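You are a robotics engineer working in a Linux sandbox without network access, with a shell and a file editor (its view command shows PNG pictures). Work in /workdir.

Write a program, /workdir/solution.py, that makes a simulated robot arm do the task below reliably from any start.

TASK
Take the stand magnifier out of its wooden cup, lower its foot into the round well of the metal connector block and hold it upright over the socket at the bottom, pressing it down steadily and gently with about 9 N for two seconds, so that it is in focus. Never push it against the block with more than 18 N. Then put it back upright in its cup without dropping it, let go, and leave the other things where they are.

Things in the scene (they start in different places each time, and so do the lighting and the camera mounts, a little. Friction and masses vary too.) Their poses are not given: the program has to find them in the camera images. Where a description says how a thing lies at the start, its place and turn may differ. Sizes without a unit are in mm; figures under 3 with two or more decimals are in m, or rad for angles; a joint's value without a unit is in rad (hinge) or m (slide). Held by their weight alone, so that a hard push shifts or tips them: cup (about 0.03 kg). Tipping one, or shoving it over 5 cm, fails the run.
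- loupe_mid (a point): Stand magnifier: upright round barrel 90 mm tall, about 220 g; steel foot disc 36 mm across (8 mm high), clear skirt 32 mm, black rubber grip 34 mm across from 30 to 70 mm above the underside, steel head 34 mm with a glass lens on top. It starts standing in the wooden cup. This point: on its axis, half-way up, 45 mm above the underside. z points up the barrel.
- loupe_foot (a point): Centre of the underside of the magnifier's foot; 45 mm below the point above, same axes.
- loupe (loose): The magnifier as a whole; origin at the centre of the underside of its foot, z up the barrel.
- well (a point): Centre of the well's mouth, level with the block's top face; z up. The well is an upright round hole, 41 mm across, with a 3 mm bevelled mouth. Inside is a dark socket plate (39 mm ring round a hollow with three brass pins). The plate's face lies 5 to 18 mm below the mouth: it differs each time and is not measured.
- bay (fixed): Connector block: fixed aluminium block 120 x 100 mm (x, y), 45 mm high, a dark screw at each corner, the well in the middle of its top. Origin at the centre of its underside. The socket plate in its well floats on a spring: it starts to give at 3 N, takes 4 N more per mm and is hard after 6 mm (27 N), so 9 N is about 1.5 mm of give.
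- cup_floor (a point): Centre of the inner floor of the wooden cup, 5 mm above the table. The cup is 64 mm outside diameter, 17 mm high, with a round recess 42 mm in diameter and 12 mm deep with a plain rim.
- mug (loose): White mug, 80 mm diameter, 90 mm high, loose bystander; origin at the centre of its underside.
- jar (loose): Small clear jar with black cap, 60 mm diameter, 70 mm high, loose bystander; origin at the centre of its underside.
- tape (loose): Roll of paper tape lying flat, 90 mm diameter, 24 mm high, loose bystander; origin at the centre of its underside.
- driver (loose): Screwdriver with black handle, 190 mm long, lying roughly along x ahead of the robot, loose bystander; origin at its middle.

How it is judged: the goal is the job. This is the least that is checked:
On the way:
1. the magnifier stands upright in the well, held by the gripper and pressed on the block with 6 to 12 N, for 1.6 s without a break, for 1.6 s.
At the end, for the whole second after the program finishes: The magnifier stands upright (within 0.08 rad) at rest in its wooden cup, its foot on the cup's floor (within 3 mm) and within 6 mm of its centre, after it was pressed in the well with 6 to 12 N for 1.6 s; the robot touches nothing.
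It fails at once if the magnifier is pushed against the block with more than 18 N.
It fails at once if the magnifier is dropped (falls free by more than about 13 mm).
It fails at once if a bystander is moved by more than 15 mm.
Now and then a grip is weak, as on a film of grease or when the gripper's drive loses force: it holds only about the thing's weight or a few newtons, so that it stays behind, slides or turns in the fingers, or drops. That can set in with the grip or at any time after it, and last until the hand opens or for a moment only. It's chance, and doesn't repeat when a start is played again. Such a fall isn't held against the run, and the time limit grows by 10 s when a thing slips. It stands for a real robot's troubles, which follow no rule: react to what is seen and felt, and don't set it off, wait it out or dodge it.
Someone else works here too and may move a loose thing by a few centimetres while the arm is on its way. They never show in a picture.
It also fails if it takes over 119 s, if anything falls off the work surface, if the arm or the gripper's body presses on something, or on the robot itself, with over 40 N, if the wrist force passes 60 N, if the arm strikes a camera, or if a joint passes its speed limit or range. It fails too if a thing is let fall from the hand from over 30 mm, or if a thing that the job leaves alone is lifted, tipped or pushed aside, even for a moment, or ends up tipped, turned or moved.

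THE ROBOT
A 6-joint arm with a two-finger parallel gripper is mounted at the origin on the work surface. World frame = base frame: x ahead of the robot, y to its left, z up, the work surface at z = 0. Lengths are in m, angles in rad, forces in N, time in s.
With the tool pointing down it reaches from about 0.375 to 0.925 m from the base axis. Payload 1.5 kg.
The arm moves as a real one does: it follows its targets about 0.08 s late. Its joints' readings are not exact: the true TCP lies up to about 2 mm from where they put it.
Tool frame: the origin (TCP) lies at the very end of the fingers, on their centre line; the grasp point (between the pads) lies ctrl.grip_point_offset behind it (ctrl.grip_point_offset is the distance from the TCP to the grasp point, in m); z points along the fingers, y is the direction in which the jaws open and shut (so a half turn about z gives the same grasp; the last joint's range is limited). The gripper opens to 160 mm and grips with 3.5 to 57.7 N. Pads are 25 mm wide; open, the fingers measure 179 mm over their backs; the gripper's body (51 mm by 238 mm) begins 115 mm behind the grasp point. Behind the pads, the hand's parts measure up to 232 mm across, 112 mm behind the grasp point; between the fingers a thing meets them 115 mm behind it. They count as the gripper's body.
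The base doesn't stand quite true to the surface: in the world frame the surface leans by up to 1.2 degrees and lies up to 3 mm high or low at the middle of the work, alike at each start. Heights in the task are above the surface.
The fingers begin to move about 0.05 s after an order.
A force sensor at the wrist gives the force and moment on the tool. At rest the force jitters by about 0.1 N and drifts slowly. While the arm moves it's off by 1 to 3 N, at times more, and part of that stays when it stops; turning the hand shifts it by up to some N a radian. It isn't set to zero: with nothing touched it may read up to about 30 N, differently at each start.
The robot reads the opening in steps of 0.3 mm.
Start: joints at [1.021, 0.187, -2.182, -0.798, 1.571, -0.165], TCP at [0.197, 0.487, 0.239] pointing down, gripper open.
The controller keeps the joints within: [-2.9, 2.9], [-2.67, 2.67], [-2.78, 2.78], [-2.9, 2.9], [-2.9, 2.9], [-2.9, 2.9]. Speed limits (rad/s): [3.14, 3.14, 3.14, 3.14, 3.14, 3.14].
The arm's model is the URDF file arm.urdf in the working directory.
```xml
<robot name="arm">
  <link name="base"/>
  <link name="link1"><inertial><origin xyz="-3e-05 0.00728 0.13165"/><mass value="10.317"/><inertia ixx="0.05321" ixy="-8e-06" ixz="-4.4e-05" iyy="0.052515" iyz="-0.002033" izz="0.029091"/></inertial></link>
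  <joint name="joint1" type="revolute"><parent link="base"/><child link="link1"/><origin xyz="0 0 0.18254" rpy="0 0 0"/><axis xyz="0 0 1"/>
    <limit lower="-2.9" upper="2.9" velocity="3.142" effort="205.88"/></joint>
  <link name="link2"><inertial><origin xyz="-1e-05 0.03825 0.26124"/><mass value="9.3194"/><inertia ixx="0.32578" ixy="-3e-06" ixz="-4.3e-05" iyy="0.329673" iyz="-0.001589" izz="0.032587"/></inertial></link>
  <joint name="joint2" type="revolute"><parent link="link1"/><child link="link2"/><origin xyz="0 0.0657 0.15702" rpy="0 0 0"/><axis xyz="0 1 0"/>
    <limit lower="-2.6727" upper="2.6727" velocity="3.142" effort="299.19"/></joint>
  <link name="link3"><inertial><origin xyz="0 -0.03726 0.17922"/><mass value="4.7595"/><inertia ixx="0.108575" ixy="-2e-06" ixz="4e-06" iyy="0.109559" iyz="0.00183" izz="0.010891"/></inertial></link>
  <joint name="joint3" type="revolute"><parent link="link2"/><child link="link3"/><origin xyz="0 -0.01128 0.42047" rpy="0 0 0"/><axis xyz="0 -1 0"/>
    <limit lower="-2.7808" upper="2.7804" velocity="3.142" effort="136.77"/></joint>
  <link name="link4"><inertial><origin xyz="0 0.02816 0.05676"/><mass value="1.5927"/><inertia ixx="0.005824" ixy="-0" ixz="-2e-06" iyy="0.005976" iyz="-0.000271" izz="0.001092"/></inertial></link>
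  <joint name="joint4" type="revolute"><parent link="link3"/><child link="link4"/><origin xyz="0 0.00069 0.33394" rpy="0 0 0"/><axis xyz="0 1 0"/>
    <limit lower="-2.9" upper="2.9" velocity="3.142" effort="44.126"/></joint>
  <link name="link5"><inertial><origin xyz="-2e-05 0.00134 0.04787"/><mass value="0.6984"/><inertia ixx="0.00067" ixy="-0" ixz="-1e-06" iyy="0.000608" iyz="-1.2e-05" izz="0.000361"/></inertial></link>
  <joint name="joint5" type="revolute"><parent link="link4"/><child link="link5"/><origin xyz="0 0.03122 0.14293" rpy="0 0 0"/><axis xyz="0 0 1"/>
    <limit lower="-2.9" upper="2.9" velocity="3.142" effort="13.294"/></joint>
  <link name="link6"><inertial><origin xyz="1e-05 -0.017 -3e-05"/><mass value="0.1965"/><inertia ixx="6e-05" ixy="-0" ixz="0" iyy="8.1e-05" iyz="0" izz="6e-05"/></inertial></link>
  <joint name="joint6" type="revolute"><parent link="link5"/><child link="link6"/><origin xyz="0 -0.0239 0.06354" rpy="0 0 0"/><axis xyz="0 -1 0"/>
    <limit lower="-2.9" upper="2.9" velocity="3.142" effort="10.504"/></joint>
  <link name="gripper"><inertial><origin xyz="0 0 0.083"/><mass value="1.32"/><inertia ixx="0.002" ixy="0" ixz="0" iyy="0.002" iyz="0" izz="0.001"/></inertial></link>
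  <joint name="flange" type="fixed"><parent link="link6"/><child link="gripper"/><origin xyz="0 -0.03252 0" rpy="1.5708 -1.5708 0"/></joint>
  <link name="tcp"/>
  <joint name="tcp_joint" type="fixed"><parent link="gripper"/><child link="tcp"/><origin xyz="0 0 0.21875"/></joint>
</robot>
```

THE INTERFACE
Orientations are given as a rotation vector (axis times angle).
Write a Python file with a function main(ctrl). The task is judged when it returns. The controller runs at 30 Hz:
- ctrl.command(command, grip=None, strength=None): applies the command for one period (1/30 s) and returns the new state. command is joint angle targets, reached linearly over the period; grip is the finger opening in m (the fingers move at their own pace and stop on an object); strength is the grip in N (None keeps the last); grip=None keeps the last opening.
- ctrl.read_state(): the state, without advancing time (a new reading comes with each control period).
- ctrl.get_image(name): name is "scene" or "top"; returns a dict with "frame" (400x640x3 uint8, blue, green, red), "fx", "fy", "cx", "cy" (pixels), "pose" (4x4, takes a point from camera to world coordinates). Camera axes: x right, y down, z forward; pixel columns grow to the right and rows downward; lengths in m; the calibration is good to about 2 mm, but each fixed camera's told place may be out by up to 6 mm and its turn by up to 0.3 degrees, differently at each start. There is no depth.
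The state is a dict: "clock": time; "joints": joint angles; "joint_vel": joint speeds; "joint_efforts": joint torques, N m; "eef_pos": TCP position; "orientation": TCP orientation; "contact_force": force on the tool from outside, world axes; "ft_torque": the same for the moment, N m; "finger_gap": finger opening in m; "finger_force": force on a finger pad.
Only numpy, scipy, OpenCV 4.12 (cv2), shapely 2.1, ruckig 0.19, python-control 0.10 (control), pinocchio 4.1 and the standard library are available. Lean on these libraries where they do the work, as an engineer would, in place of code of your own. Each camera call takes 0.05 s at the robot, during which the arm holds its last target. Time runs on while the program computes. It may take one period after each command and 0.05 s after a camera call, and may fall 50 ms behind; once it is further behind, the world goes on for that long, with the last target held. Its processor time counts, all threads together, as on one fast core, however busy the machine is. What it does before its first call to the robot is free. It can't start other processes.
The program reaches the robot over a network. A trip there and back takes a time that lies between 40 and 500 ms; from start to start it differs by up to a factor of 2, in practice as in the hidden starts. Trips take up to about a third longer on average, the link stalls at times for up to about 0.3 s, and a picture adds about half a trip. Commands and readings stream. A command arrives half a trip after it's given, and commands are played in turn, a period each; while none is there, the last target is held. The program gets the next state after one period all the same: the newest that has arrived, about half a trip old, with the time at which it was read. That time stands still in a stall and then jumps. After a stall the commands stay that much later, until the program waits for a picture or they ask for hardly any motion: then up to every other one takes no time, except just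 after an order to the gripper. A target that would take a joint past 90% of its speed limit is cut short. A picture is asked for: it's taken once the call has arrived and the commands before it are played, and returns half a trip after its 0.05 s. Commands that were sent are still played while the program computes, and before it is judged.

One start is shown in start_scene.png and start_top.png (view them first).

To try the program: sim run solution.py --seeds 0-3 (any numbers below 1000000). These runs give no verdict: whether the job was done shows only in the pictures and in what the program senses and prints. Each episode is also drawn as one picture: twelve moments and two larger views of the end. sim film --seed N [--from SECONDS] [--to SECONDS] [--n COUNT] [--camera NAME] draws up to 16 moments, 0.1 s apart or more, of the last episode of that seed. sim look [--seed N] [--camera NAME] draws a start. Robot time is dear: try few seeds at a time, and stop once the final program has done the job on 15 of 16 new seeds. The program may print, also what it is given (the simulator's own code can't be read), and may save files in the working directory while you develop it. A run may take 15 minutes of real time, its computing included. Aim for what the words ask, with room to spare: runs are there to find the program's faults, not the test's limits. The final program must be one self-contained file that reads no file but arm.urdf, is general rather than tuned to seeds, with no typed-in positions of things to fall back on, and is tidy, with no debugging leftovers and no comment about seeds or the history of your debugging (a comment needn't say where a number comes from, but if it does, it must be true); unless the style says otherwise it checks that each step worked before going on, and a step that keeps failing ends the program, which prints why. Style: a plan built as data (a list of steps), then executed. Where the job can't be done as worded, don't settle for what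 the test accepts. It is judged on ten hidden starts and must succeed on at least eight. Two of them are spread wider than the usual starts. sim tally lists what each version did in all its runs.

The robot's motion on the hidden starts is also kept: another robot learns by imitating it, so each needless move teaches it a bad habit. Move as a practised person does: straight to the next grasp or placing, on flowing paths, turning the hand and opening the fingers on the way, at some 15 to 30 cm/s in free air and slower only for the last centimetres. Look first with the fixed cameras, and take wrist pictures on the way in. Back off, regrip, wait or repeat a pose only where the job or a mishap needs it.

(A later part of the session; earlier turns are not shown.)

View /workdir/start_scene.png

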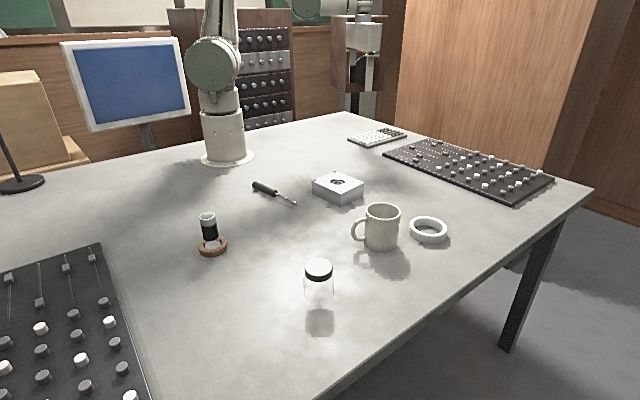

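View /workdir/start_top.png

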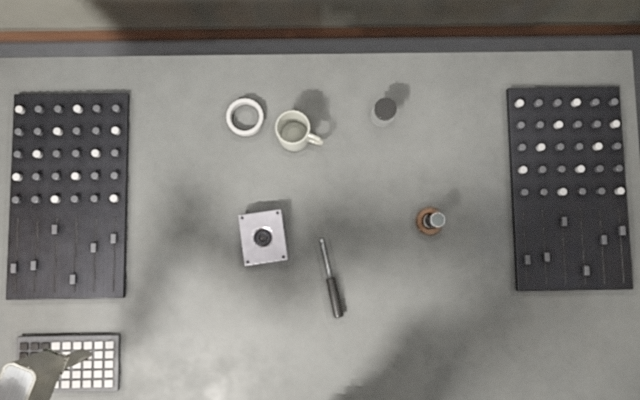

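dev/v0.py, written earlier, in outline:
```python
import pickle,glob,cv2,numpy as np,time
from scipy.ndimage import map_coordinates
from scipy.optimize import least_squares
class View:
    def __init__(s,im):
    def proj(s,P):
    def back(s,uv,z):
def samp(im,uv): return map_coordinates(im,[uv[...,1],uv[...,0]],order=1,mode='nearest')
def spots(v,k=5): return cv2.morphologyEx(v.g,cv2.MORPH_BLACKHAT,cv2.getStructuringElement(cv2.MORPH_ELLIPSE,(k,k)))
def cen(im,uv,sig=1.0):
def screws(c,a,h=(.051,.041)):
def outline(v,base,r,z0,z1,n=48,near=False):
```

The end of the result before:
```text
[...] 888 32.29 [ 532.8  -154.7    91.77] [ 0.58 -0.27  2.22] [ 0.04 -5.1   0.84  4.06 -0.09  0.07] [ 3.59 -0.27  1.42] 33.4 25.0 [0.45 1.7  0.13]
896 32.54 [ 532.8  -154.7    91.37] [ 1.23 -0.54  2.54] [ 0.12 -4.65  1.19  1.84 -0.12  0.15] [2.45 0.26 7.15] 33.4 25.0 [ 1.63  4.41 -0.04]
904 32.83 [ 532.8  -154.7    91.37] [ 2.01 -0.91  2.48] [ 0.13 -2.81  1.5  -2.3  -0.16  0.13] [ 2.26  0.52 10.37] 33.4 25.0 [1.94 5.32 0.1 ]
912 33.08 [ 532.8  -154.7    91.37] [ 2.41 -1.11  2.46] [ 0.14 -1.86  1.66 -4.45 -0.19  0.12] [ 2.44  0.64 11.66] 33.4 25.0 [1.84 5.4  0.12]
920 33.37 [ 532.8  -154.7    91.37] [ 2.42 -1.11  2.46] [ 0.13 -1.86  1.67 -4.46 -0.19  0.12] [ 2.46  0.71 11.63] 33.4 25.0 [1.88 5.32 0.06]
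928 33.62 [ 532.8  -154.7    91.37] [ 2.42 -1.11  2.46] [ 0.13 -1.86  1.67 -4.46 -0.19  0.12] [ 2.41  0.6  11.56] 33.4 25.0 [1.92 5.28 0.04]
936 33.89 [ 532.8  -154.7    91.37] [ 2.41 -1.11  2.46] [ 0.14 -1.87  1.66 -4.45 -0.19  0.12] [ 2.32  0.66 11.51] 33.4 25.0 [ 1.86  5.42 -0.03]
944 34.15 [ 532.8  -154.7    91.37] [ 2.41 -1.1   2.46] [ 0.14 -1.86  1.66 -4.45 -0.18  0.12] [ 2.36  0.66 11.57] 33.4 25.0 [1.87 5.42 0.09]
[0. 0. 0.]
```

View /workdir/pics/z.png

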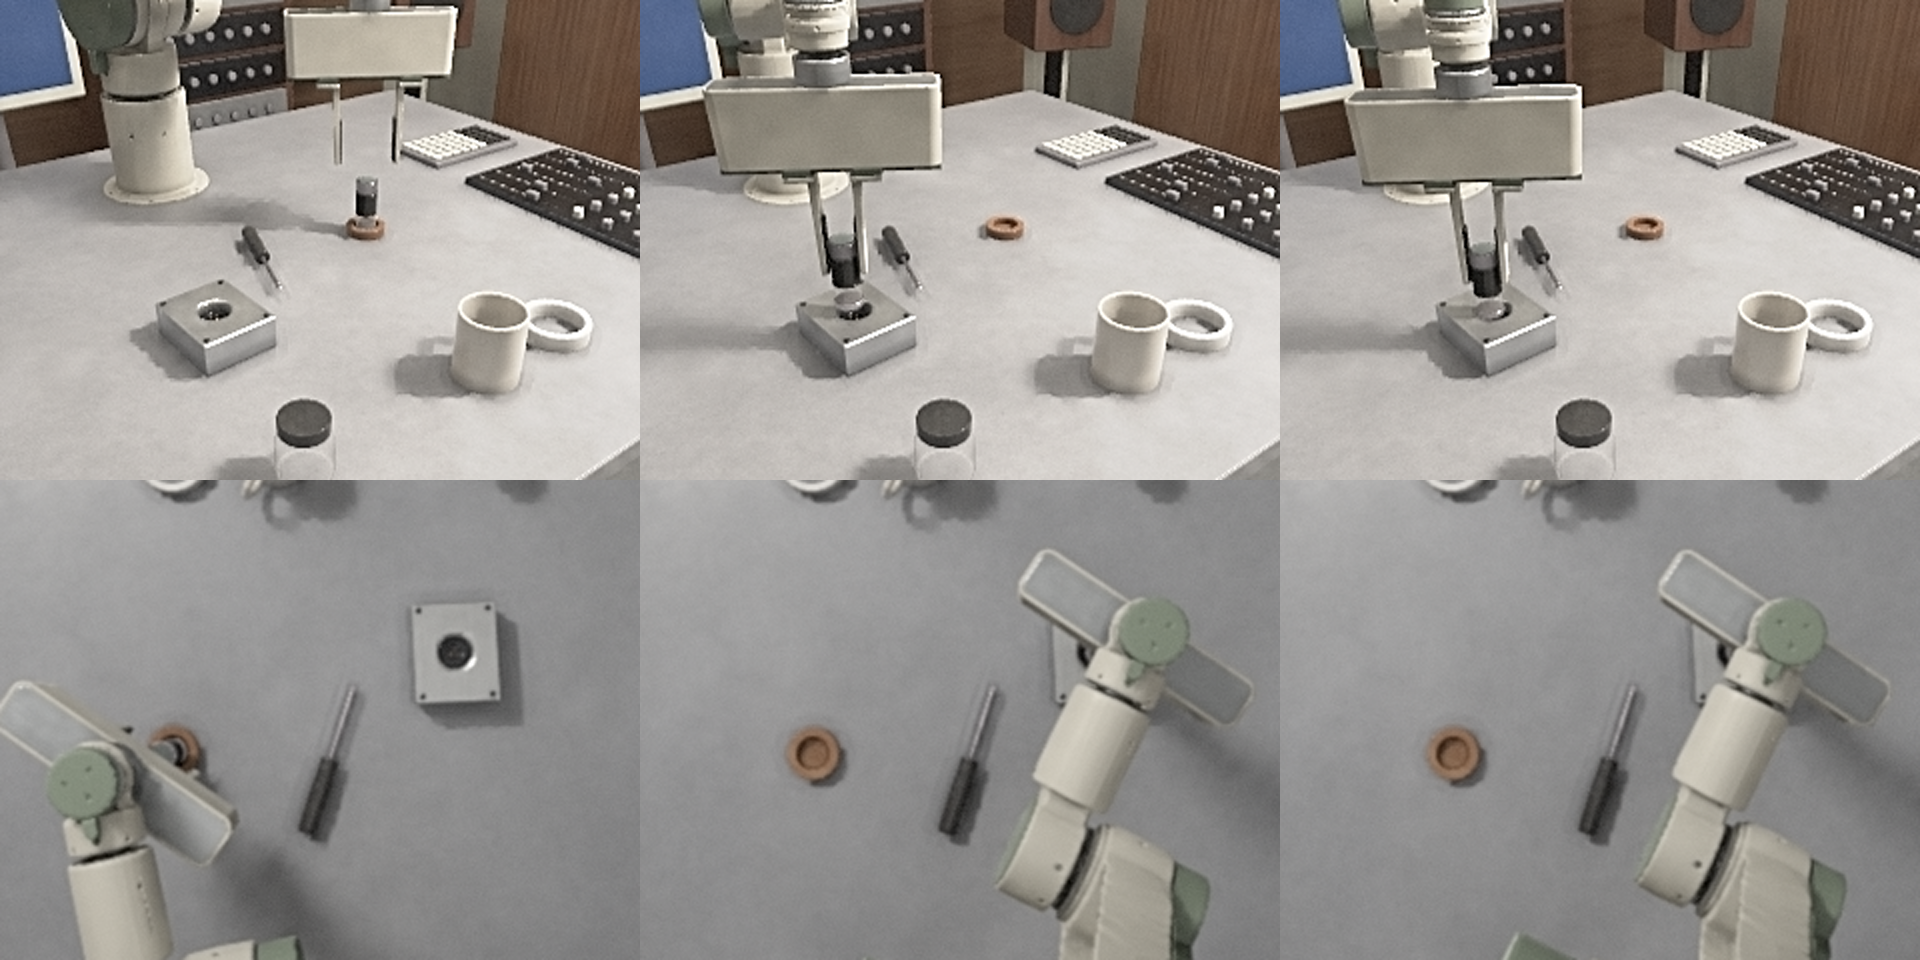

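```bash
cd /workdir; cat > dev/an2.py <<'E'
import pickle,numpy as np,cv2,sys
sys.path.insert(0,'dev')
from v0 import *
log,ims=pickle.load(open('data/m1.pkl','rb'))
o=[]
for n,im,s,i in ims:
    if n!='scene':continue
    v=View(im);u,w=v.proj(s['eef_pos']).astype(int)
    c=cv2.resize(im['frame'][w-45:w+45,u-30:u+30],None,fx=10,fy=10,interpolation=cv2.INTER_NEAREST)
    for dz in (0,.023,.05):
        p=(v.proj(s['eef_pos']+[0,0,dz])-[u-30,w-45]+.5)*10;cv2.circle(c,tuple(p.astype(int)),3,(0,0,255),-1)
    o.append(c)
cv2.imwrite('pics/z.png',np.hstack(o))
E
python dev/an2.py
```

View /workdir/pics/z.png

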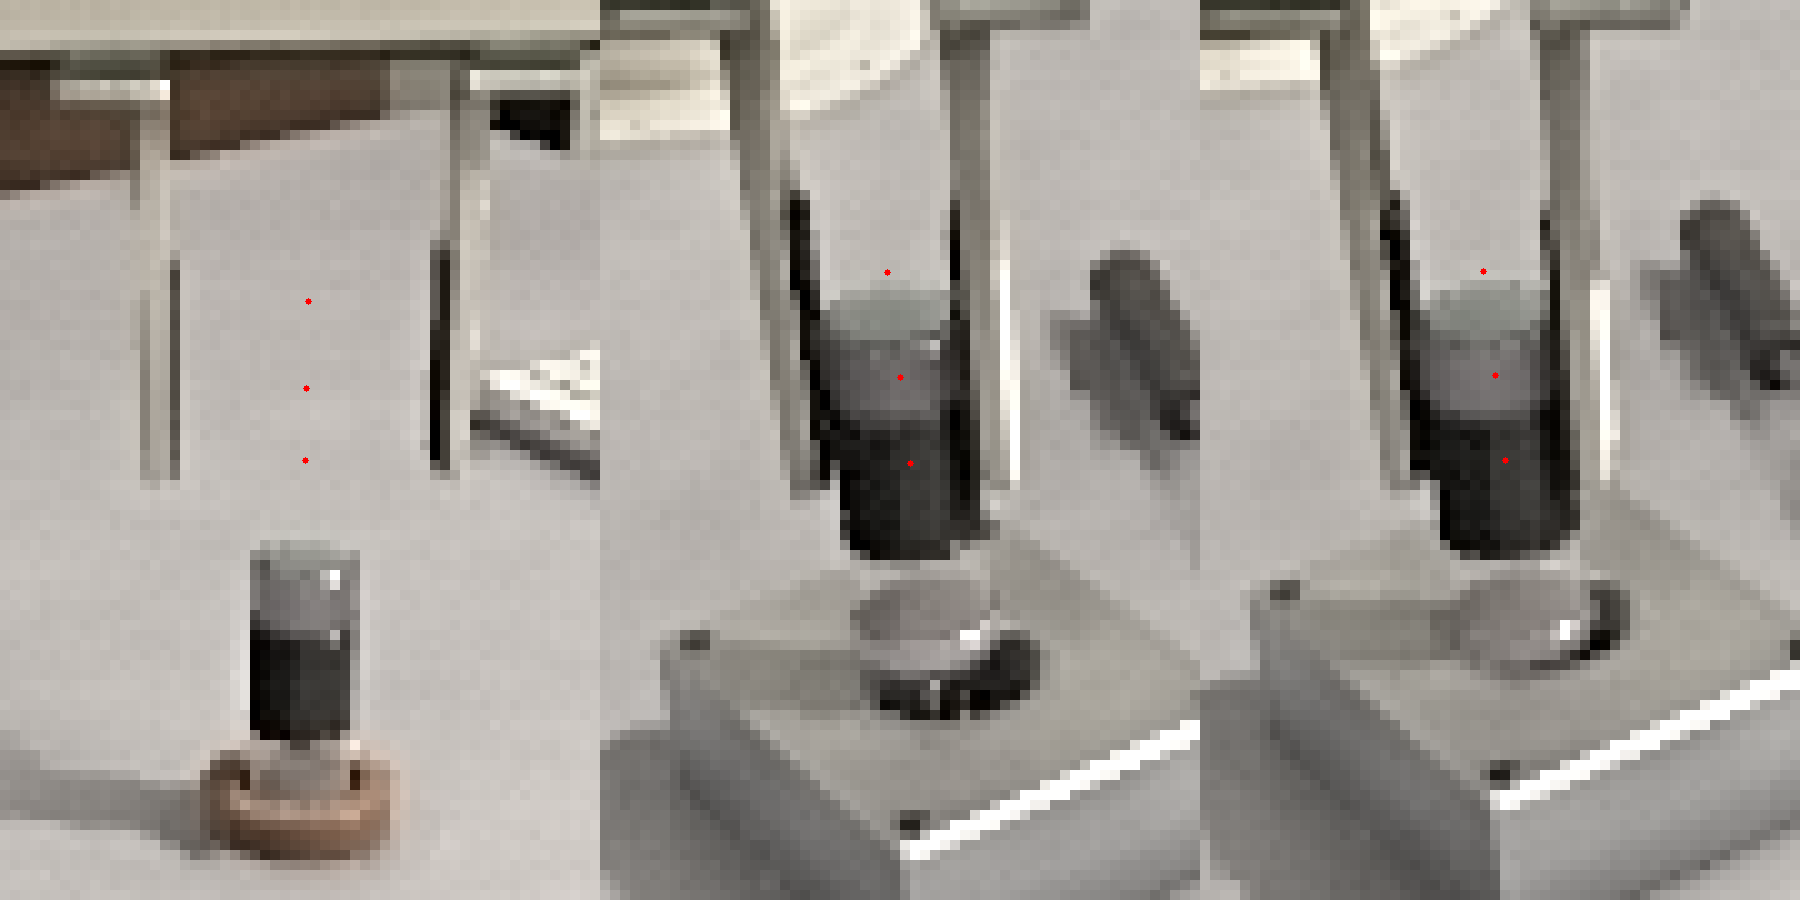

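```bash
cd /workdir; cat > solution.py <<'E'
"""Press a stand magnifier into the well of a connector block, then put it back in its cup.

Both fixed cameras feed one Kalman filter, which estimates the things' places together with the
cameras' own errors and the lean of the surface. Sighting the magnifier in the hand ties that
estimate to the arm; the last millimetres are done by feel. The job is the list PLAN at the end.
"""
from collections import deque, namedtuple

import cv2
import numpy as np
import pinocchio as pin
from scipy.ndimage import map_coordinates
from scipy.optimize import least_squares
from scipy.spatial.transform import Rotation

MM = 1e-3
PERIOD = 1 / 30
UP = np.array([0.0, 0.0, 1.0])

# Sizes of the things.
LOUPE_HEIGHT, LOUPE_RADIUS = 90 * MM, 17 * MM
RUBBER_FROM, RUBBER_TO = 30 * MM, 70 * MM
CUP_RADIUS, CUP_HEIGHT, CUP_FLOOR = 32 * MM, 17 * MM, 5 * MM
BLOCK_HEIGHT, BEVEL, PLATE_DEEPEST = 45 * MM, 3 * MM, 18 * MM
SCREWS = np.array([[52, 42], [52, -42], [-52, -42], [-52, 42]]) * MM
FLANGE_TO_TCP = 218.75 * MM
REACH_MIN, REACH_MAX = 0.375, 0.925

# How the job is done.
GRASP_HEIGHT = 48 * MM      # fingertips above the underside of the foot
CARRY_HEIGHT = 105 * MM     # foot above the surface: clears the tallest bystander
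LOOK_HEIGHT = 42 * MM       # foot above a rim: safe however far it has slid in the fingers
OPENING, STRENGTH = 80 * MM, 30.0
FAST, NEAR, SLOW = 0.28, 0.12, 0.012
TOUCH_FORCE, PRESS_FORCE, PRESS_TIME = 1.8, 9.0, 2.0
PRESS_STIFFNESS = 2.8 / MM  # socket spring and arm in series
# A guarded move never commands further than this beyond the last reading, which bounds the
# force of a contact whatever the link's delay.
LEAD_HARD, LEAD_SPRING = 1.6 * MM, 2.6 * MM


class Mishap(Exception):
    """A step did not work."""


class Lost(Mishap):
    """The magnifier is not in the hand, or not where it was left."""


def unit(v):
    return v / np.linalg.norm(v, axis=-1, keepdims=True)


def heading(angle):
    """Horizontal unit vector(s) at the given angle(s) from the x axis."""
    return np.stack([np.cos(angle), np.sin(angle), np.zeros_like(angle)], -1)


# ------------------------------------------------------------------ estimation

class Belief:
    """Extended Kalman filter over named quantities. A model is a function of their values."""

    PRIORS = {
        "top": [3 * MM] * 3 + [0.0025] * 3,     # errors of a camera's told place and turn
        "scene": [3 * MM] * 3 + [0.0025] * 3,
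        "surface": [2 * MM, 0.012, 0.012],      # height in the middle of the work, slopes
        "well": [0.0] * 2,
        "cup": [0.0] * 2,
        "foot": [0.0] * 3,                      # the standing magnifier's foot
        "held": [0.0] * 3,                      # the held magnifier's foot in the tool frame
    }

    def __init__(self):
        ends = np.cumsum([len(s) for s in self.PRIORS.values()])
        self.slots = {n: slice(e - len(s), e) for (n, s), e in zip(self.PRIORS.items(), ends)}
        self.cov = np.diag(np.concatenate(list(self.PRIORS.values())) ** 2)
        self.mean = np.zeros(len(self.cov))

    def _named(self, x):
        return {name: x[slot] for name, slot in self.slots.items()}

    @property
    def now(self):
        return self._named(self.mean.copy())

    def _linearise(self, model, step=1e-6):
        value = np.atleast_1d(model(self.now))
        moved = [np.atleast_1d(model(self._named(x))) for x in self.mean + step * np.eye(len(self.mean))]
        return value, (np.array(moved) - value).T / step

    def assign(self, name, model, sigma):
        """Set a quantity to a model of the present ones, give or take sigma."""
        value, jac = self._linearise(model)
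        slot, change = self.slots[name], np.eye(len(self.mean))
        change[slot] = jac
        self.mean[slot] = value
        self.cov = change @ self.cov @ change.T
        self.cov[slot, slot] += np.diag(np.broadcast_to(sigma, value.shape) ** 2)

    def loosen(self, name, sigma):
        self.assign(name, lambda b: b[name], sigma)

    def observe(self, model, measured, sigma, gate=np.inf):
        """Fuse a measurement, unless it is over `gate` standard deviations off. True if fused."""
        value, jac = self._linearise(model)
        spread = jac @ self.cov @ jac.T + np.diag(np.broadcast_to(sigma, value.shape) ** 2)
        error = measured - value
        if error @ np.linalg.solve(spread, error) > gate ** 2:
            return False
        gain = np.linalg.solve(spread, jac @ self.cov).T
        self.mean += gain @ error
        self.cov -= gain @ spread @ gain.T
        return True


def normal(b):
    return unit(np.append(-b["surface"][1:], 1.0))


def on_surface(b, xy, height=0.0):
    """The point `height` above the surface's point at xy."""
    z = b["surface"][0] + b["surface"][1:] @ (xy[:2] - np.array([0.55, 0.0]))
    return np.append(xy[:2], z) + height * normal(b)


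def well_mouth(b):
    return on_surface(b, b["well"], BLOCK_HEIGHT)


def cup_mouth(b):
    return on_surface(b, b["cup"], CUP_HEIGHT)


def cup_floor(b):
    return on_surface(b, b["cup"], CUP_FLOOR)


# ------------------------------------------------------------------ vision

def sample(channel, uv):
    return map_coordinates(channel, [uv[..., 1], uv[..., 0]], order=1, mode="nearest")


def shift_grid(reach, step=1.0):
    ticks = np.arange(-reach, reach + step / 2, step)
    return np.stack(np.meshgrid(ticks, ticks), -1).reshape(-1, 2)


class View:
    """One picture with its camera model."""

    def __init__(self, name, image):
        self.name = name
        self.focal = np.array([image["fx"], image["fy"]])
        self.centre = np.array([image["cx"], image["cy"]])
        self.pose = np.array(image["pose"])
        colour = cv2.cvtColor(image["frame"].astype(np.float32), cv2.COLOR_BGR2YCrCb)
        self.grey = colour[..., 0].copy()
        self.orange = colour[..., 1] - colour[..., 2]

    def _placed(self, b):
        error = b[self.name]
        return pin.exp3(error[3:]) @ self.pose[:3, :3], self.pose[:3, 3] + error[:3]

    def project(self, b, points):
        turn, eye = self._placed(b)
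        p = (points - eye) @ turn
        return p[..., :2] / p[..., 2:] * self.focal + self.centre

    def locate(self, b, uv, height):
        """The surface's xy under the point that is seen at uv, `height` above the surface."""
        turn, eye = self._placed(b)
        ray, up = turn @ np.append((uv - self.centre) / self.focal, 1.0), normal(b)
        along = (on_surface(b, eye, height) - eye) @ up / (ray @ up)
        return (eye + along * ray - height * up)[:2]

    def bearing(self, point):
        """Angle of the horizontal direction from a point to the camera."""
        to_eye = self.pose[:3, 3] - point
        return np.arctan2(to_eye[1], to_eye[0])

    def edge(self, b, points, tangents):
        """Pixels of an outline that runs anticlockwise as seen, and its outward normals."""
        uv = self.project(b, points)
        along = unit(self.project(b, points + MM * tangents) - uv)
        return uv, np.stack([-along[:, 1], along[:, 0]], -1)

    def dark_spots(self, size):
        disc = cv2.getStructuringElement(cv2.MORPH_ELLIPSE, (size, size))
        return cv2.morphologyEx(self.grey, cv2.MORPH_BLACKHAT, disc)


def edge_contrast(channel, edge, shifts):
    """For each shift and each point of an outline: how much higher the channel is outside it."""
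    uv, out = edge
    at = uv + shifts[:, None]
    return sample(channel, at + out) - sample(channel, at - out)


def refine_shift(channel, edge, shift):
    """Sub-pixel shift of an outline onto the steepest rises; hidden parts count for little."""
    uv, out = edge
    offsets = np.arange(-2, 2.01, 0.125)
    design = np.column_stack([out, np.ones(len(out))])
    for _ in range(2):
        at = (uv + shift)[:, None] + offsets[:, None] * out[:, None]
        rise = sample(channel, at + 0.75 * out[:, None]) - sample(channel, at - 0.75 * out[:, None])
        peak = rise.max(1)
        mass = np.clip(rise - 0.5 * peak[:, None], 0, None) + 1e-9
        found = mass @ offsets / mass.sum(1)
        weight = np.clip(peak / max(np.percentile(peak, 60), 1e-6), 0, 1) ** 2
        weight *= np.abs(offsets[rise.argmax(1)]) < 1.9
        fit = least_squares(lambda x: np.append(weight * (design @ x - found), 0.5 * x[2]),
                            np.zeros(3), loss="cauchy", f_scale=0.3)
        shift = shift + fit.x[:2]
    return shift


def spot_centre(spots, uv):
    for _ in range(6):
        near = np.round(uv) + shift_grid(3)
        weight = sample(spots, near) ** 2 * np.exp(-((near - uv) ** 2).sum(1) / 4.5) + 1e-9
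        uv = weight @ near / weight.sum()
    return uv


def in_reach(xy, margin=0.05):
    return xy[0] > 0 and REACH_MIN - margin < np.hypot(*xy) < REACH_MAX + margin


def peaks(response, least):
    """Pixels of a response's local maxima, the strongest first."""
    rows, cols = np.nonzero((response == cv2.dilate(response, np.ones((15, 15)))) & (response > least))
    order = np.argsort(-response[rows, cols])
    return np.column_stack([cols, rows])[order].astype(float)


def screw_points(b, xy, yaw):
    """The block's four screws, for one or several yaws."""
    yaw = np.asarray(yaw)[..., None]
    flat = SCREWS[:, :1] * heading(yaw) + SCREWS[:, 1:] * heading(yaw + np.pi / 2)
    return on_surface(b, xy, BLOCK_HEIGHT) + flat + (flat[..., :2] @ b["surface"][1:])[..., None] * UP


def find_block(top, b):
    """Place and yaw of the block: a dark disc with four dark screws round it."""
    discs = cv2.GaussianBlur(top.grey, (0, 0), 10) - cv2.GaussianBlur(top.grey, (0, 0), 4)
    spots = top.dark_spots(7)
    wide_spots = cv2.dilate(spots, np.ones((3, 3)))
    yaws = np.arange(0, np.pi, 0.03)
    candidates = []
    for uv in peaks(discs, 8):
        xy = top.locate(b, uv, BLOCK_HEIGHT)
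        if in_reach(xy):
            mouth = on_surface(b, xy, BLOCK_HEIGHT)
            face = sample(top.grey, top.project(b, mouth + 36 * MM * heading(np.arange(16) * np.pi / 8)))
            depth = np.percentile(face, 15) - np.median(sample(top.grey, uv + shift_grid(4)))
            screws = np.sort(sample(wide_spots, top.project(b, screw_points(b, xy, yaws))))[:, :2].mean(1)
            if depth > 20 and screws.max() > 10:
                candidates.append((depth * screws.max(), xy, yaws[screws.argmax()]))
    if not candidates:
        raise Mishap("the block is not to be seen")
    _, xy, yaw = max(candidates, key=lambda c: c[0])
    corners = np.array([top.locate(b, spot_centre(spots, uv), BLOCK_HEIGHT)
                        for uv in top.project(b, screw_points(b, xy, yaw))])
    xy = corners.mean(0)
    return xy, np.angle(np.vdot(SCREWS @ [1, 1j], (corners - xy) @ [1, 1j]))


def match_screws(view, b, yaw, reach):
    """Shift in the picture of the block's screws from their believed places, and how many agree."""
    spots = view.dark_spots(7 if view.name == "top" else 5)
    expected = view.project(b, screw_points(b, b["well"], yaw))
    shifts = shift_grid(reach, 0.5)
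    rough = shifts[np.sqrt(sample(spots, expected + shifts[:, None])).sum(1).argmax()]
    found = np.array([spot_centre(spots, uv) for uv in expected + rough])
    shifts = found - expected
    good = (sample(spots, found) > 8) & (np.linalg.norm(shifts - np.median(shifts, 0), axis=1) < 0.9)
    return (shifts[good].mean(0) if good.any() else None), good.sum()


def find_cup(top, b):
    """Rough place of the cup: the most orange small patch within reach."""
    patches = cv2.GaussianBlur(top.orange, (0, 0), 7) - cv2.GaussianBlur(top.orange, (0, 0), 20)
    for uv in peaks(patches, 3):
        xy = top.locate(b, uv, CUP_HEIGHT)
        if in_reach(xy):
            return xy
    raise Mishap("the cup is not to be seen")


def match_cup(view, b, reach):
    """Shift in the picture of the cup's outline from its believed place; None if it is hidden."""
    base = on_surface(b, b["cup"])
    angles = (np.arange(48) + 0.5) * np.pi / 24
    near_side = np.cos(angles) > CUP_RADIUS / np.linalg.norm((view.pose[:3, 3] - base)[:2])
    angles = angles + view.bearing(base)
    points = base + CUP_RADIUS * heading(angles) + np.where(near_side, 0, CUP_HEIGHT)[:, None] * normal(b)
    edge = view.edge(b, points, heading(angles + np.pi / 2))
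    shifts = shift_grid(reach)
    contrast = edge_contrast(-view.orange, edge, shifts)
    best = (np.sign(contrast) * np.sqrt(np.abs(contrast))).mean(1).argmax()
    if np.mean(contrast[best] > 4) < 0.45:
        return None
    return refine_shift(-view.orange, edge, shifts[best])


def match_loupe(scene, b, foot, shifts, bare_to=RUBBER_TO):
    """Shift in the picture of the upright magnifier's black rubber; None if it is not there.

    Its sides are used only up to the height `bare_to`, above which the fingers cover them.
    """
    facing, up = scene.bearing(foot), normal(b)
    arc = facing + np.linspace(-0.9, 0.9, 10)
    heights = np.linspace(RUBBER_FROM + 3 * MM, bare_to - 3 * MM, 10)[:, None]
    sides = []
    for sign, level in ((1, RUBBER_FROM), (-1, RUBBER_TO)):
        sides.append(scene.edge(b, foot + LOUPE_RADIUS * heading(arc) + level * up, sign * heading(arc + np.pi / 2)))
        flank = foot + LOUPE_RADIUS * heading(facing + sign * np.pi / 2)
        sides.append(scene.edge(b, flank + heights * up, sign * up))
    shade = np.log(scene.grey + 20)
    contrast = np.array([edge_contrast(shade, side, shifts).mean(1) for side in sides])
    score = np.prod(np.clip(contrast, 0.02, None), 0) ** 0.25
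    if score.max() < 0.25:
        return None
    return refine_shift(scene.grey, [np.vstack(part) for part in zip(*sides)], shifts[score.argmax()])


# ------------------------------------------------------------------ the arm

FLIP = np.diag([1.0, -1.0, -1.0])


def tool_turn(pose):
    """A pose is the TCP's x, y, z, then yaw, pitch and roll; no angles means pointing down."""
    return pin.rpy.rpyToMatrix(pose[5], pose[4], pose[3]) @ FLIP


class Arm:
    """Smooth Cartesian moves, guarded moves and pictures, over a link that lags."""

    SMOOTHING = np.hanning(17)[1:-1] / np.hanning(17).sum()

    def __init__(self, ctrl):
        self.model = pin.buildModelFromUrdf("arm.urdf")
        self.data = self.model.createData()
        self.tcp = self.model.getFrameId("tcp")
        self.ctrl = ctrl
        self.readings = deque([ctrl.read_state()], maxlen=8)
        self.trips = []
        self.joints = self.pose = self.grip = None

    @property
    def state(self):
        return self.readings[-1]

    @property
    def lag(self):
        """Time from giving a command to reading its effect."""
        return min(self.trips) + 0.12

    def mean(self, key):
        return np.mean([reading[key] for reading in self.readings], 0)

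    def look(self, name):
        before = self.state["clock"]
        view = View(name, self.ctrl.get_image(name))
        self.readings.append(self.ctrl.read_state())
        self.trips.append((self.state["clock"] - before - 0.05) / (1.5 if before else 1.0))
        return view

    def start_from_rest(self):
        self.joints = np.array(self.state["joints"])
        angles = (Rotation.from_rotvec(self.state["orientation"]) * Rotation.from_matrix(FLIP)).as_euler("ZYX")
        self.pose = np.append(self.state["eef_pos"], angles)

    def solve(self, pose, joints):
        """Joint angles for a pose, by Newton's method from nearby ones."""
        turn = tool_turn(pose)
        for _ in range(10):
            pin.framesForwardKinematics(self.model, self.data, joints)
            frame = self.data.oMf[self.tcp]
            error = np.append(pose[:3] - frame.translation, pin.log3(turn @ frame.rotation.T))
            if np.abs(error).max() < 1e-6:
                if np.all(np.abs(joints) < self.model.upperPositionLimit - 0.02):
                    return joints
                break
            jac = pin.computeFrameJacobian(self.model, self.data, joints, self.tcp, pin.LOCAL_WORLD_ALIGNED)
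            joints = joints + np.linalg.solve(jac, error)
        raise Mishap(f"the arm cannot reach {np.round(pose, 3)}")

    def send(self, pose):
        self.joints, self.pose = self.solve(pose, self.joints), np.array(pose)
        self.readings.append(self.ctrl.command(self.joints, self.grip, STRENGTH))

    def path(self, legs):
        """One pose per period along straight legs (pose, speed), kept off the base."""
        poses, start = [], self.pose
        for goal, speed in legs:
            seconds = max(np.linalg.norm((goal - start)[:3]) / speed, np.abs(goal - start)[3:].max() / 1.2)
            leg = np.linspace(start, goal, int(np.ceil(seconds / PERIOD)) + 1)[1:]
            least = min(REACH_MIN + 0.02, np.hypot(*start[:2]), np.hypot(*goal[:2]))
            leg[:, :2] *= np.maximum(1, least / np.linalg.norm(leg[:, :2], axis=1))[:, None]
            poses.extend(leg)
            start = goal
        return poses

    def glide(self, *legs, stop=None):
        """Flow along the legs with rounded corners. Brakes and returns False once stop() holds."""
        window = deque([self.pose] * len(self.SMOOTHING), maxlen=len(self.SMOOTHING))
        finished = True
        for pose in self.path(legs):
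            if stop and stop():
                finished = False
                break
            window.append(pose)
            self.send(self.SMOOTHING @ window)
        for _ in range(len(window) - 1):
            window.append(window[-1])
            self.send(self.SMOOTHING @ window)
        return finished

    def moved(self, shift):
        return self.pose + np.append(shift, np.zeros(3))

    def nudge(self, shift):
        """A move of a few millimetres."""
        start, goal = self.pose, self.moved(shift)
        for share in np.linspace(0, np.pi, 7)[1:]:
            self.send(start + (goal - start) * (1 - np.cos(share)) / 2)

    def hold(self, seconds, until=None):
        """Stay put for that long by the robot's clock. Returns True as soon as until() holds."""
        end = self.state["clock"] + seconds
        while self.state["clock"] < end:
            self.send(self.pose)
            if until and until():
                return True
        return False

    def settle(self):
        """Wait until the recent readings show the last command's effect."""
        self.hold(self.lag + 0.2)

    def catch_up(self):
        self.hold(2.0, until=lambda: np.linalg.norm(self.state["eef_pos"] - self.pose[:3]) < MM)

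    def feel_down(self, level, lead, touching):
        """Creep down to a level, at most `lead` ahead of the readings. True once touching()."""
        end = self.state["clock"] + 2.0 + 2 * self.lag * (self.pose[2] - level) / lead
        while self.pose[2] > level + 1e-6 and self.state["clock"] < end:
            if touching():
                return True
            z = max(self.pose[2] - PERIOD * lead / self.lag, self.state["eef_pos"][2] - lead, level)
            self.send(self.moved(UP * min(z - self.pose[2], 0)))
        return touching()

    def move_fingers(self, opening, speed):
        for self.grip in np.linspace(self.grip, opening, int(abs(opening - self.grip) / speed / PERIOD) + 2)[1:]:
            self.send(self.pose)


# ------------------------------------------------------------------ the job

class Job:
    """What is known of the scene, and the actions from which the plan is made."""

    def __init__(self, ctrl):
        self.arm = Arm(ctrl)
        self.belief = Belief()
        self.yaw = None         # the hand's yaw: jaws square to the scene camera's line of sight
        self.zero = None        # force and moment read with the magnifier hanging free
        self.touch_level = None

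    # ---- seeing

    def fuse(self, view, point, shift, sigma, gate=np.inf):
        """Fuse the sighting of a modelled point, `shift` pixels from where it is believed."""
        def pixel(b):
            return view.project(b, point(b))
        return self.belief.observe(pixel, pixel(self.belief.now) + shift, sigma, gate)

    def held_foot(self, b):
        return self.arm.pose[:3] + tool_turn(self.arm.pose) @ b["held"]

    def sight_cup(self, view, reach):
        """Update the cup's place, allowing that it has been moved. False if it is hidden."""
        shift = match_cup(view, self.belief.now, reach)
        if shift is None:
            return False
        sigma = 0.25 if view.name == "top" else [0.3, 0.6]
        if not self.fuse(view, cup_mouth, shift, sigma, gate=3.5):
            self.belief.loosen("cup", 30 * MM)
            self.fuse(view, cup_mouth, shift, sigma)
        return True

    def sight_standing(self, scene, reach):
        """Update the standing magnifier's place, allowing that it has been moved."""
        def middle(b):
            return b["foot"] + 50 * MM * normal(b)
        b = self.belief.now
        shift = match_loupe(scene, b, b["foot"], shift_grid(reach))
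        if shift is None:
            return False
        if not self.fuse(scene, middle, shift, 0.25, gate=3.5):
            self.belief.loosen("foot", [30 * MM, 30 * MM, 0.3 * MM])
            self.belief.loosen("cup", 30 * MM)
            self.fuse(scene, middle, shift, 0.25)
        return True

    def sight_held(self, scene):
        """Update the magnifier's place in the hand, allowing that it has slid."""
        def middle(b):
            return self.held_foot(b) + 45 * MM * normal(b)
        b = self.belief.now
        foot = self.held_foot(b)
        slides = scene.project(b, foot + np.arange(-42, 21, 4)[:, None] * MM * UP) - scene.project(b, foot)
        shifts = np.unique(np.round(slides[:, None] + shift_grid(5)).reshape(-1, 2), axis=0)
        shift = match_loupe(scene, b, foot, shifts, bare_to=min(b["held"][2], RUBBER_TO) - 4 * MM)
        if shift is None:
            raise Lost("the magnifier is not to be seen in the hand")
        if not self.fuse(scene, middle, shift, 0.25, gate=3.0):
            self.belief.loosen("held", [MM, 0.5 * MM, 30 * MM])
            self.fuse(scene, middle, shift, 0.25)
            print(f"the magnifier has slid by {(self.belief.now['held'] - b['held'])[2] / MM:.0f} mm")

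    # ---- feeling

    def empty_handed(self):
        return self.arm.state["finger_gap"] < 28 * MM

    def tare(self):
        self.zero = self.arm.mean("contact_force"), self.arm.mean("ft_torque")

    def force(self):
        return self.arm.mean("contact_force") - self.zero[0]

    def touching(self):
        if self.empty_handed():
            raise Lost("the magnifier slipped out of the hand")
        return all(r["contact_force"][2] - self.zero[0][2] > TOUCH_FORCE for r in list(self.arm.readings)[-2:])

    def contact_side(self):
        """Horizontal direction from the foot's centre to where it bears, from the wrist's moment."""
        lever = self.held_foot(self.belief.now) - self.arm.pose[:3] - FLANGE_TO_TCP * UP
        moment = self.arm.mean("ft_torque") - self.zero[1] - np.cross(lever, self.force())
        return unit(np.cross(UP, moment))

    def depth_below(self, mouth):
        """How far the foot is below a mouth, by the arm's readings."""
        b = self.belief.now
        return mouth(b)[2] - self.held_foot(b)[2] - self.arm.state["eef_pos"][2] + self.arm.pose[2]

    # ---- moving

    def hand_at(self, point):
        return np.append(point, [self.yaw, 0, 0])

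    def foot_at(self, point):
        """The hand's pose that puts the held magnifier's foot at a point."""
        return self.hand_at(point - tool_turn(self.hand_at(point)) @ self.belief.now["held"])

    def carry(self, *legs):
        if not self.arm.glide(*legs, stop=self.empty_handed):
            raise Lost("the magnifier slipped out of the hand")

    def close_hand(self):
        arm = self.arm
        arm.move_fingers(min(arm.grip, 52 * MM), 0.2)
        arm.move_fingers(32 * MM, 0.05)
        arm.grip = 0.0
        arm.hold(2.0, until=lambda: arm.state["finger_force"] > 0.8 * STRENGTH or self.empty_handed())
        if not 31 * MM < arm.state["finger_gap"] < 37 * MM:
            raise Lost(f"the fingers shut to {arm.state['finger_gap'] / MM:.0f} mm, not on the barrel")

    def open_hand(self, opening):
        self.arm.grip = 34 * MM
        self.arm.move_fingers(opening, 0.1)

    def step_off_rim(self, mouth):
        """The foot bears on a rim: lift it off and move it away from the side that bears."""
        side = self.contact_side()
        print(f"the foot met the rim at {np.degrees(np.arctan2(side[1], side[0])):.0f} degrees")
        self.belief.assign("held", lambda b: b["held"] + tool_turn(self.arm.pose).T @ side * 3 * MM, MM)
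        self.arm.nudge((self.arm.state["eef_pos"][2] + 2.5 * MM - self.arm.pose[2]) * UP)
        self.arm.nudge((self.foot_at(mouth(self.belief.now)) - self.arm.pose)[:3] * [1, 1, 0])
        self.arm.settle()

    # ---- steps

    def survey(self):
        """Find the block, the cup and the magnifier in both cameras."""
        top, scene = self.arm.look("top"), self.arm.look("scene")
        self.arm.start_from_rest()
        belief = self.belief = Belief()
        (well, block_yaw), cup = find_block(top, belief.now), find_cup(top, belief.now)
        belief.assign("well", lambda b: well, 30 * MM)
        belief.assign("cup", lambda b: cup, 30 * MM)
        if not self.sight_cup(top, 10):
            raise Mishap("the cup's outline is not to be seen")
        for view, reach, sigma in ((top, 2, 0.25), (scene, 9, 0.45)):
            shift, count = match_screws(view, belief.now, block_yaw, reach)
            if count >= 2:
                self.fuse(view, well_mouth, shift, sigma / np.sqrt(count - 1), gate=4.0)
        belief.assign("foot", cup_floor, [0.7 * MM, 0.7 * MM, 0.1 * MM])
        if not self.sight_standing(scene, 9):
            raise Mishap("the magnifier is not to be seen in its cup")
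        b = belief.now
        sight_line = scene.bearing(0.7 * well_mouth(b) + 0.3 * cup_mouth(b))
        self.yaw = sight_line + np.pi * np.round((self.arm.pose[3] - np.pi / 3 - sight_line) / np.pi)

    def reach(self):
        """Bring the open hand over the magnifier and check that it is still there."""
        self.arm.grip = OPENING
        self.arm.glide((self.hand_at(self.belief.now["foot"] + (LOUPE_HEIGHT + 25 * MM) * UP), FAST))
        if not self.sight_standing(self.arm.look("scene"), 28):
            raise Lost("the magnifier is not where it was")

    def grasp(self):
        arm, belief = self.arm, self.belief
        foot = belief.now["foot"]
        legs = [(self.hand_at(foot + GRASP_HEIGHT * normal(belief.now)), NEAR)]
        if np.linalg.norm((foot - arm.pose[:3])[:2]) > 8 * MM:
            legs.insert(0, (self.hand_at(foot + (LOUPE_HEIGHT + 20 * MM) * UP), NEAR))
        arm.glide(*legs)
        self.close_hand()
        # The jaws centre the barrel between them; along the pads it stays where it stood.
        turn = tool_turn(arm.pose)
        belief.assign("held", lambda b: turn.T @ (b["foot"] - arm.pose[:3]) * [1, 0, 1], [0.5 * MM, 0.6 * MM, 0.3 * MM])
        belief.loosen("cup", 1.5 * MM)

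    def carry_over(self, mouth):
        """Lift the magnifier, carry it over a mouth and sight it there."""
        b = self.belief.now
        here, there = self.held_foot(b), mouth(b)
        way = (there - here) * [1, 1, 0]
        lean = unit(way) * min(0.05, 0.3 * np.linalg.norm(way))
        self.carry((self.arm.moved(22 * MM * UP), NEAR),
                   (self.foot_at(on_surface(b, here, CARRY_HEIGHT)), FAST),
                   (self.foot_at(on_surface(b, there - lean / 2, CARRY_HEIGHT)), FAST),
                   (self.foot_at(there + LOOK_HEIGHT * UP), NEAR))
        self.belief.loosen("held", 0.6 * MM)    # the arm's error differs from place to place
        self.arm.hold(0.1)
        scene = self.arm.look("scene")
        if self.empty_handed():
            raise Lost("the magnifier slipped out of the hand")
        self.sight_held(scene)
        if mouth is cup_mouth:
            self.sight_cup(scene, 28)

    def approach(self, mouth):
        """Bring the foot to just above a mouth and zero the force there."""
        point = mouth(self.belief.now)
        legs = [(self.foot_at(point + 8 * MM * UP), NEAR), (self.foot_at(point + 3.5 * MM * UP), SLOW)]
        self.carry(*legs)
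        self.arm.catch_up()
        self.tare()

    def insert(self):
        """Lower the foot into the well until it touches."""
        arm, level = self.arm, self.foot_at(well_mouth(self.belief.now))[2]
        if not (arm.feel_down(level - BEVEL - 3 * MM, LEAD_HARD, self.touching)
                or arm.feel_down(level - PLATE_DEEPEST - 8 * MM, LEAD_SPRING, self.touching)):
            raise Lost("no socket was felt in the well")
        self.touch_level = arm.state["eef_pos"][2]
        arm.settle()

    def press(self):
        """Bring the force to its mark and keep it there."""
        arm, since, seen_cup = self.arm, None, False
        for _ in range(12):
            force, give = self.force()[2], self.touch_level - arm.state["eef_pos"][2]
            error = PRESS_FORCE - force
            if force > 6.5 and give < 0.4 * MM and self.depth_below(well_mouth) < BEVEL + 3 * MM:
                self.step_off_rim(well_mouth)
                raise Mishap("the foot is not in the well")
            if give > 4.5 * MM and error > 1:
                raise Mishap("the magnifier slides in the fingers")
            if abs(error) > 2:
                since = None
            elif since is None:
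                since = arm.state["clock"]
            if since is not None and arm.state["clock"] - since >= PRESS_TIME:
                print(f"pressed with {force:.1f} N, {self.depth_below(well_mouth) / MM:.1f} mm down the well")
                return
            if abs(error) > 0.7:
                arm.nudge(-UP * np.clip(error / PRESS_STIFFNESS, -2 * MM, 1.2 * MM))
            if since is not None and not seen_cup:
                seen_cup = True
                self.sight_cup(arm.look("top"), 25)
            arm.settle()
        raise Mishap("the force does not settle")

    def set_down(self):
        """Lower the foot onto the cup's floor."""
        arm, level = self.arm, self.foot_at(cup_floor(self.belief.now))[2]
        if not (arm.feel_down(level + 3 * MM, LEAD_SPRING, self.touching)
                or arm.feel_down(level - 8 * MM, LEAD_HARD, self.touching)):
            raise Lost("no floor was felt in the cup")
        if self.depth_below(cup_floor) < -6 * MM:
            arm.settle()
            self.step_off_rim(cup_mouth)
            raise Mishap("the foot is not in the cup")
        arm.nudge((arm.state["eef_pos"][2] - 0.2 * MM - arm.pose[2]) * UP)

    def let_go(self):
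        """Open, draw the hand up and check that the magnifier stands in its cup."""
        self.belief.assign("foot", self.held_foot, MM)
        self.open_hand(60 * MM)
        self.arm.glide((self.hand_at(self.belief.now["foot"] + (LOUPE_HEIGHT + 35 * MM) * UP), NEAR))
        scene = self.arm.look("scene")
        if not self.sight_standing(scene, 6):
            raise Lost("the magnifier is not standing where it was put")


Step = namedtuple("Step", "name action arguments on_mishap")

PLAN = [
    Step("survey", Job.survey, (), "survey"),
    Step("reach", Job.reach, (), None),
    Step("grasp", Job.grasp, (), None),
    Step("carry to the well", Job.carry_over, (well_mouth,), None),
    Step("approach the well", Job.approach, (well_mouth,), None),
    Step("insert", Job.insert, (), None),
    Step("press", Job.press, (), "insert"),
    Step("carry to the cup", Job.carry_over, (cup_mouth,), None),
    Step("approach the cup", Job.approach, (cup_mouth,), None),
    Step("set down", Job.set_down, (), "set down"),
    Step("let go", Job.let_go, (), None),
]


def main(ctrl):
    job, index, failures = Job(ctrl), 0, 0
    names = [step.name for step in PLAN]
    while index < len(PLAN):
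        step = PLAN[index]
        try:
            step.action(job, *step.arguments)
            index += 1
        except Mishap as mishap:
            print(f"{step.name}: {mishap}")
            failures += 1
            if isinstance(mishap, Lost) or step.on_mishap is None or failures > 4:
                job.arm.hold(1.0)
                job.arm.look("top"); job.arm.look("scene")
                return
            index = names.index(step.on_mishap)
    print("done")
E
cat > dev/wrap.py <<'E'

# ---- dev recorder
import pickle as _pk, time as _tm
_main=main
class _Rec:
    def __init__(s,c): s.c=c; s.log=[]; s.ims=[]; s.ev=[]; s.grip_point_offset=c.grip_point_offset; s.job=None
    def command(s,q,grip=None,strength=None):
        grip,strength=_FAULT(s,grip,strength)
        r=s.c.command(q,grip,strength); s.log.append((np.array(q),grip,s.job.arm.pose.copy(),r)); return r
    def read_state(s): return s.c.read_state()
    def get_image(s,n):
        im=s.c.get_image(n); s.ims.append((n,im,len(s.log),s.job.belief.now,None if s.job.arm.pose is None else s.job.arm.pose.copy())); return im
def _FAULT(s,grip,strength): return grip,strength
def main(ctrl):
    R=_Rec(ctrl); oi=Job.__init__
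    def ini(self,c): R.job=self; oi(self,c)
    Job.__init__=ini
    def wrapstep(st):
        def act(job,*a):
            R.ev.append((st.name,len(R.log),job.arm.state['clock'],job.belief.mean.copy(),job.belief.cov.copy()))
            return st.action(job,*a)
        return st._replace(action=act)
    for L in [PLAN]+[globals()[k] for k in ('RECOVERY',) if k in globals()]:
        L[:]=[wrapstep(s) for s in L]
    of=Job.fuse
    def fuse(self,view,point,shift,sigma,gate=np.inf):
        ok=of(self,view,point,shift,sigma,gate); R.fz.append((R.ev[-1][0],view.name,point.__name__,np.round(shift,2).tolist(),ok)); return ok
    R.fz=[]; Job.fuse=fuse
    try: _main(R)
    finally:
        R.ev.append(('end',len(R.log),R.job.arm.state['clock'],R.job.belief.mean.copy(),R.job.belief.cov.copy()))
        name='data/r_%d.pkl'%(int(_tm.time()*1000)%10**9)
        _pk.dump(dict(log=R.log,ims=R.ims,ev=R.ev,fz=R.fz,trips=R.job.arm.trips),open(name,'wb')); print(name)
E
cat > dev/go.sh <<'E'
#!/bin/bash
cd /workdir; cat solution.py dev/wrap.py $2 > dev/rec.py; sim run dev/rec.py --seeds $1 | grep -v drawn | tee -a dev/runs.txt
E
chmod +x dev/go.sh
cat > dev/off.py <<'E'
import sys,glob,pickle,time;sys.path.insert(0,'.')
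from solution import *
np.set_printoptions(precision=2,suppress=True,linewidth=200)
class C:
    def __init__(s,d): s.d=d
    def read_state(s): return s.d['s']
    def get_image(s,n): return s.d[n][0]
for f in sorted(glob.glob('data/p_*')):
    j=Job(C(pickle.load(open(f,'rb'))));t=time.time();j.survey();b=j.belief.now
    print('%.2f'%(time.time()-t),{k:v*1000 for k,v in b.items()},j.yaw); print(np.sqrt(np.diag(j.belief.cov))[12:]*1000)
E
python dev/off.py
```

```text
0.09 {'top': array([ 0.77, -2.77,  1.42, -2.19, -0.69, -0.34]), 'scene': array([-0.92,  2.68,  0.14,  0.98,  0.27, -0.71]), 'surface': array([-0.7 , -0.98, -4.41]), 'well': array([ 389.09, -197.01]), 'cup': array([594.68, 285.13]), 'foot': array([594.83, 285.25,   3.01]), 'held': array([0., 0., 0.])} -0.5102837348340339
[ 1.85 10.81  6.07  3.22  2.84  3.04  3.34  3.02  3.43  2.3   0.    0.    0.  ]
0.07 {'top': array([-0.71,  1.59, -1.4 ,  1.18,  0.65,  1.31]), 'scene': array([ 0.86, -1.79,  0.69, -0.24,  0.16, -0.78]), 'surface': array([ 0.32,  2.84, -0.05]), 'well': array([ 531.57, -151.35]), 'cup': array([400.42, 193.14]), 'foot': array([400.2 , 192.85,   4.89]), 'held': array([0., 0., 0.])} -0.5148073375760096
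[ 1.85 11.23  5.6   3.45  2.86  3.44  3.19  3.45  3.28  2.35  0.    0.    0.  ]
0.07 {'top': array([-2.55, -0.07, -0.19, -0.07,  2.09,  0.02]), 'scene': array([ 2.51,  0.21, -3.22, -0.93, -2.07, -0.84]), 'surface': array([1.52, 4.21, 0.83]), 'well': array([644.34, 270.25]), 'cup': array([ 579.48, -186.16]), 'foot': array([ 579.37, -186.19,    6.49]), 'held': array([0., 0., 0.])} -0.8003200488763622
[ 1.85 11.76  4.21  3.05  3.22  3.16  2.8   3.23  2.75  2.02  0.    0.    0.  ]
0.08 {'top': array([-1.86,  0.93, -1.17,  0.77,  1.52,  1.31]), 'scene': array([ 1.8 , -0.81, -0.54, -0.39, -0.82, -1.51]), 'surface': array([ 0.76, -1.99, -0.57]), 'well': array([502.34, 193.98]), 'cup': array([ 630.61, -129.6 ]), 'foot': array([ 630.78, -129.28,    5.69]), 'held': array([0., 0., 0.])} -0.6764014912114747
[ 1.85 10.86  6.33  3.34  3.14  3.39  2.93  3.44  2.86  1.94  0.    0.    0.  ]
```

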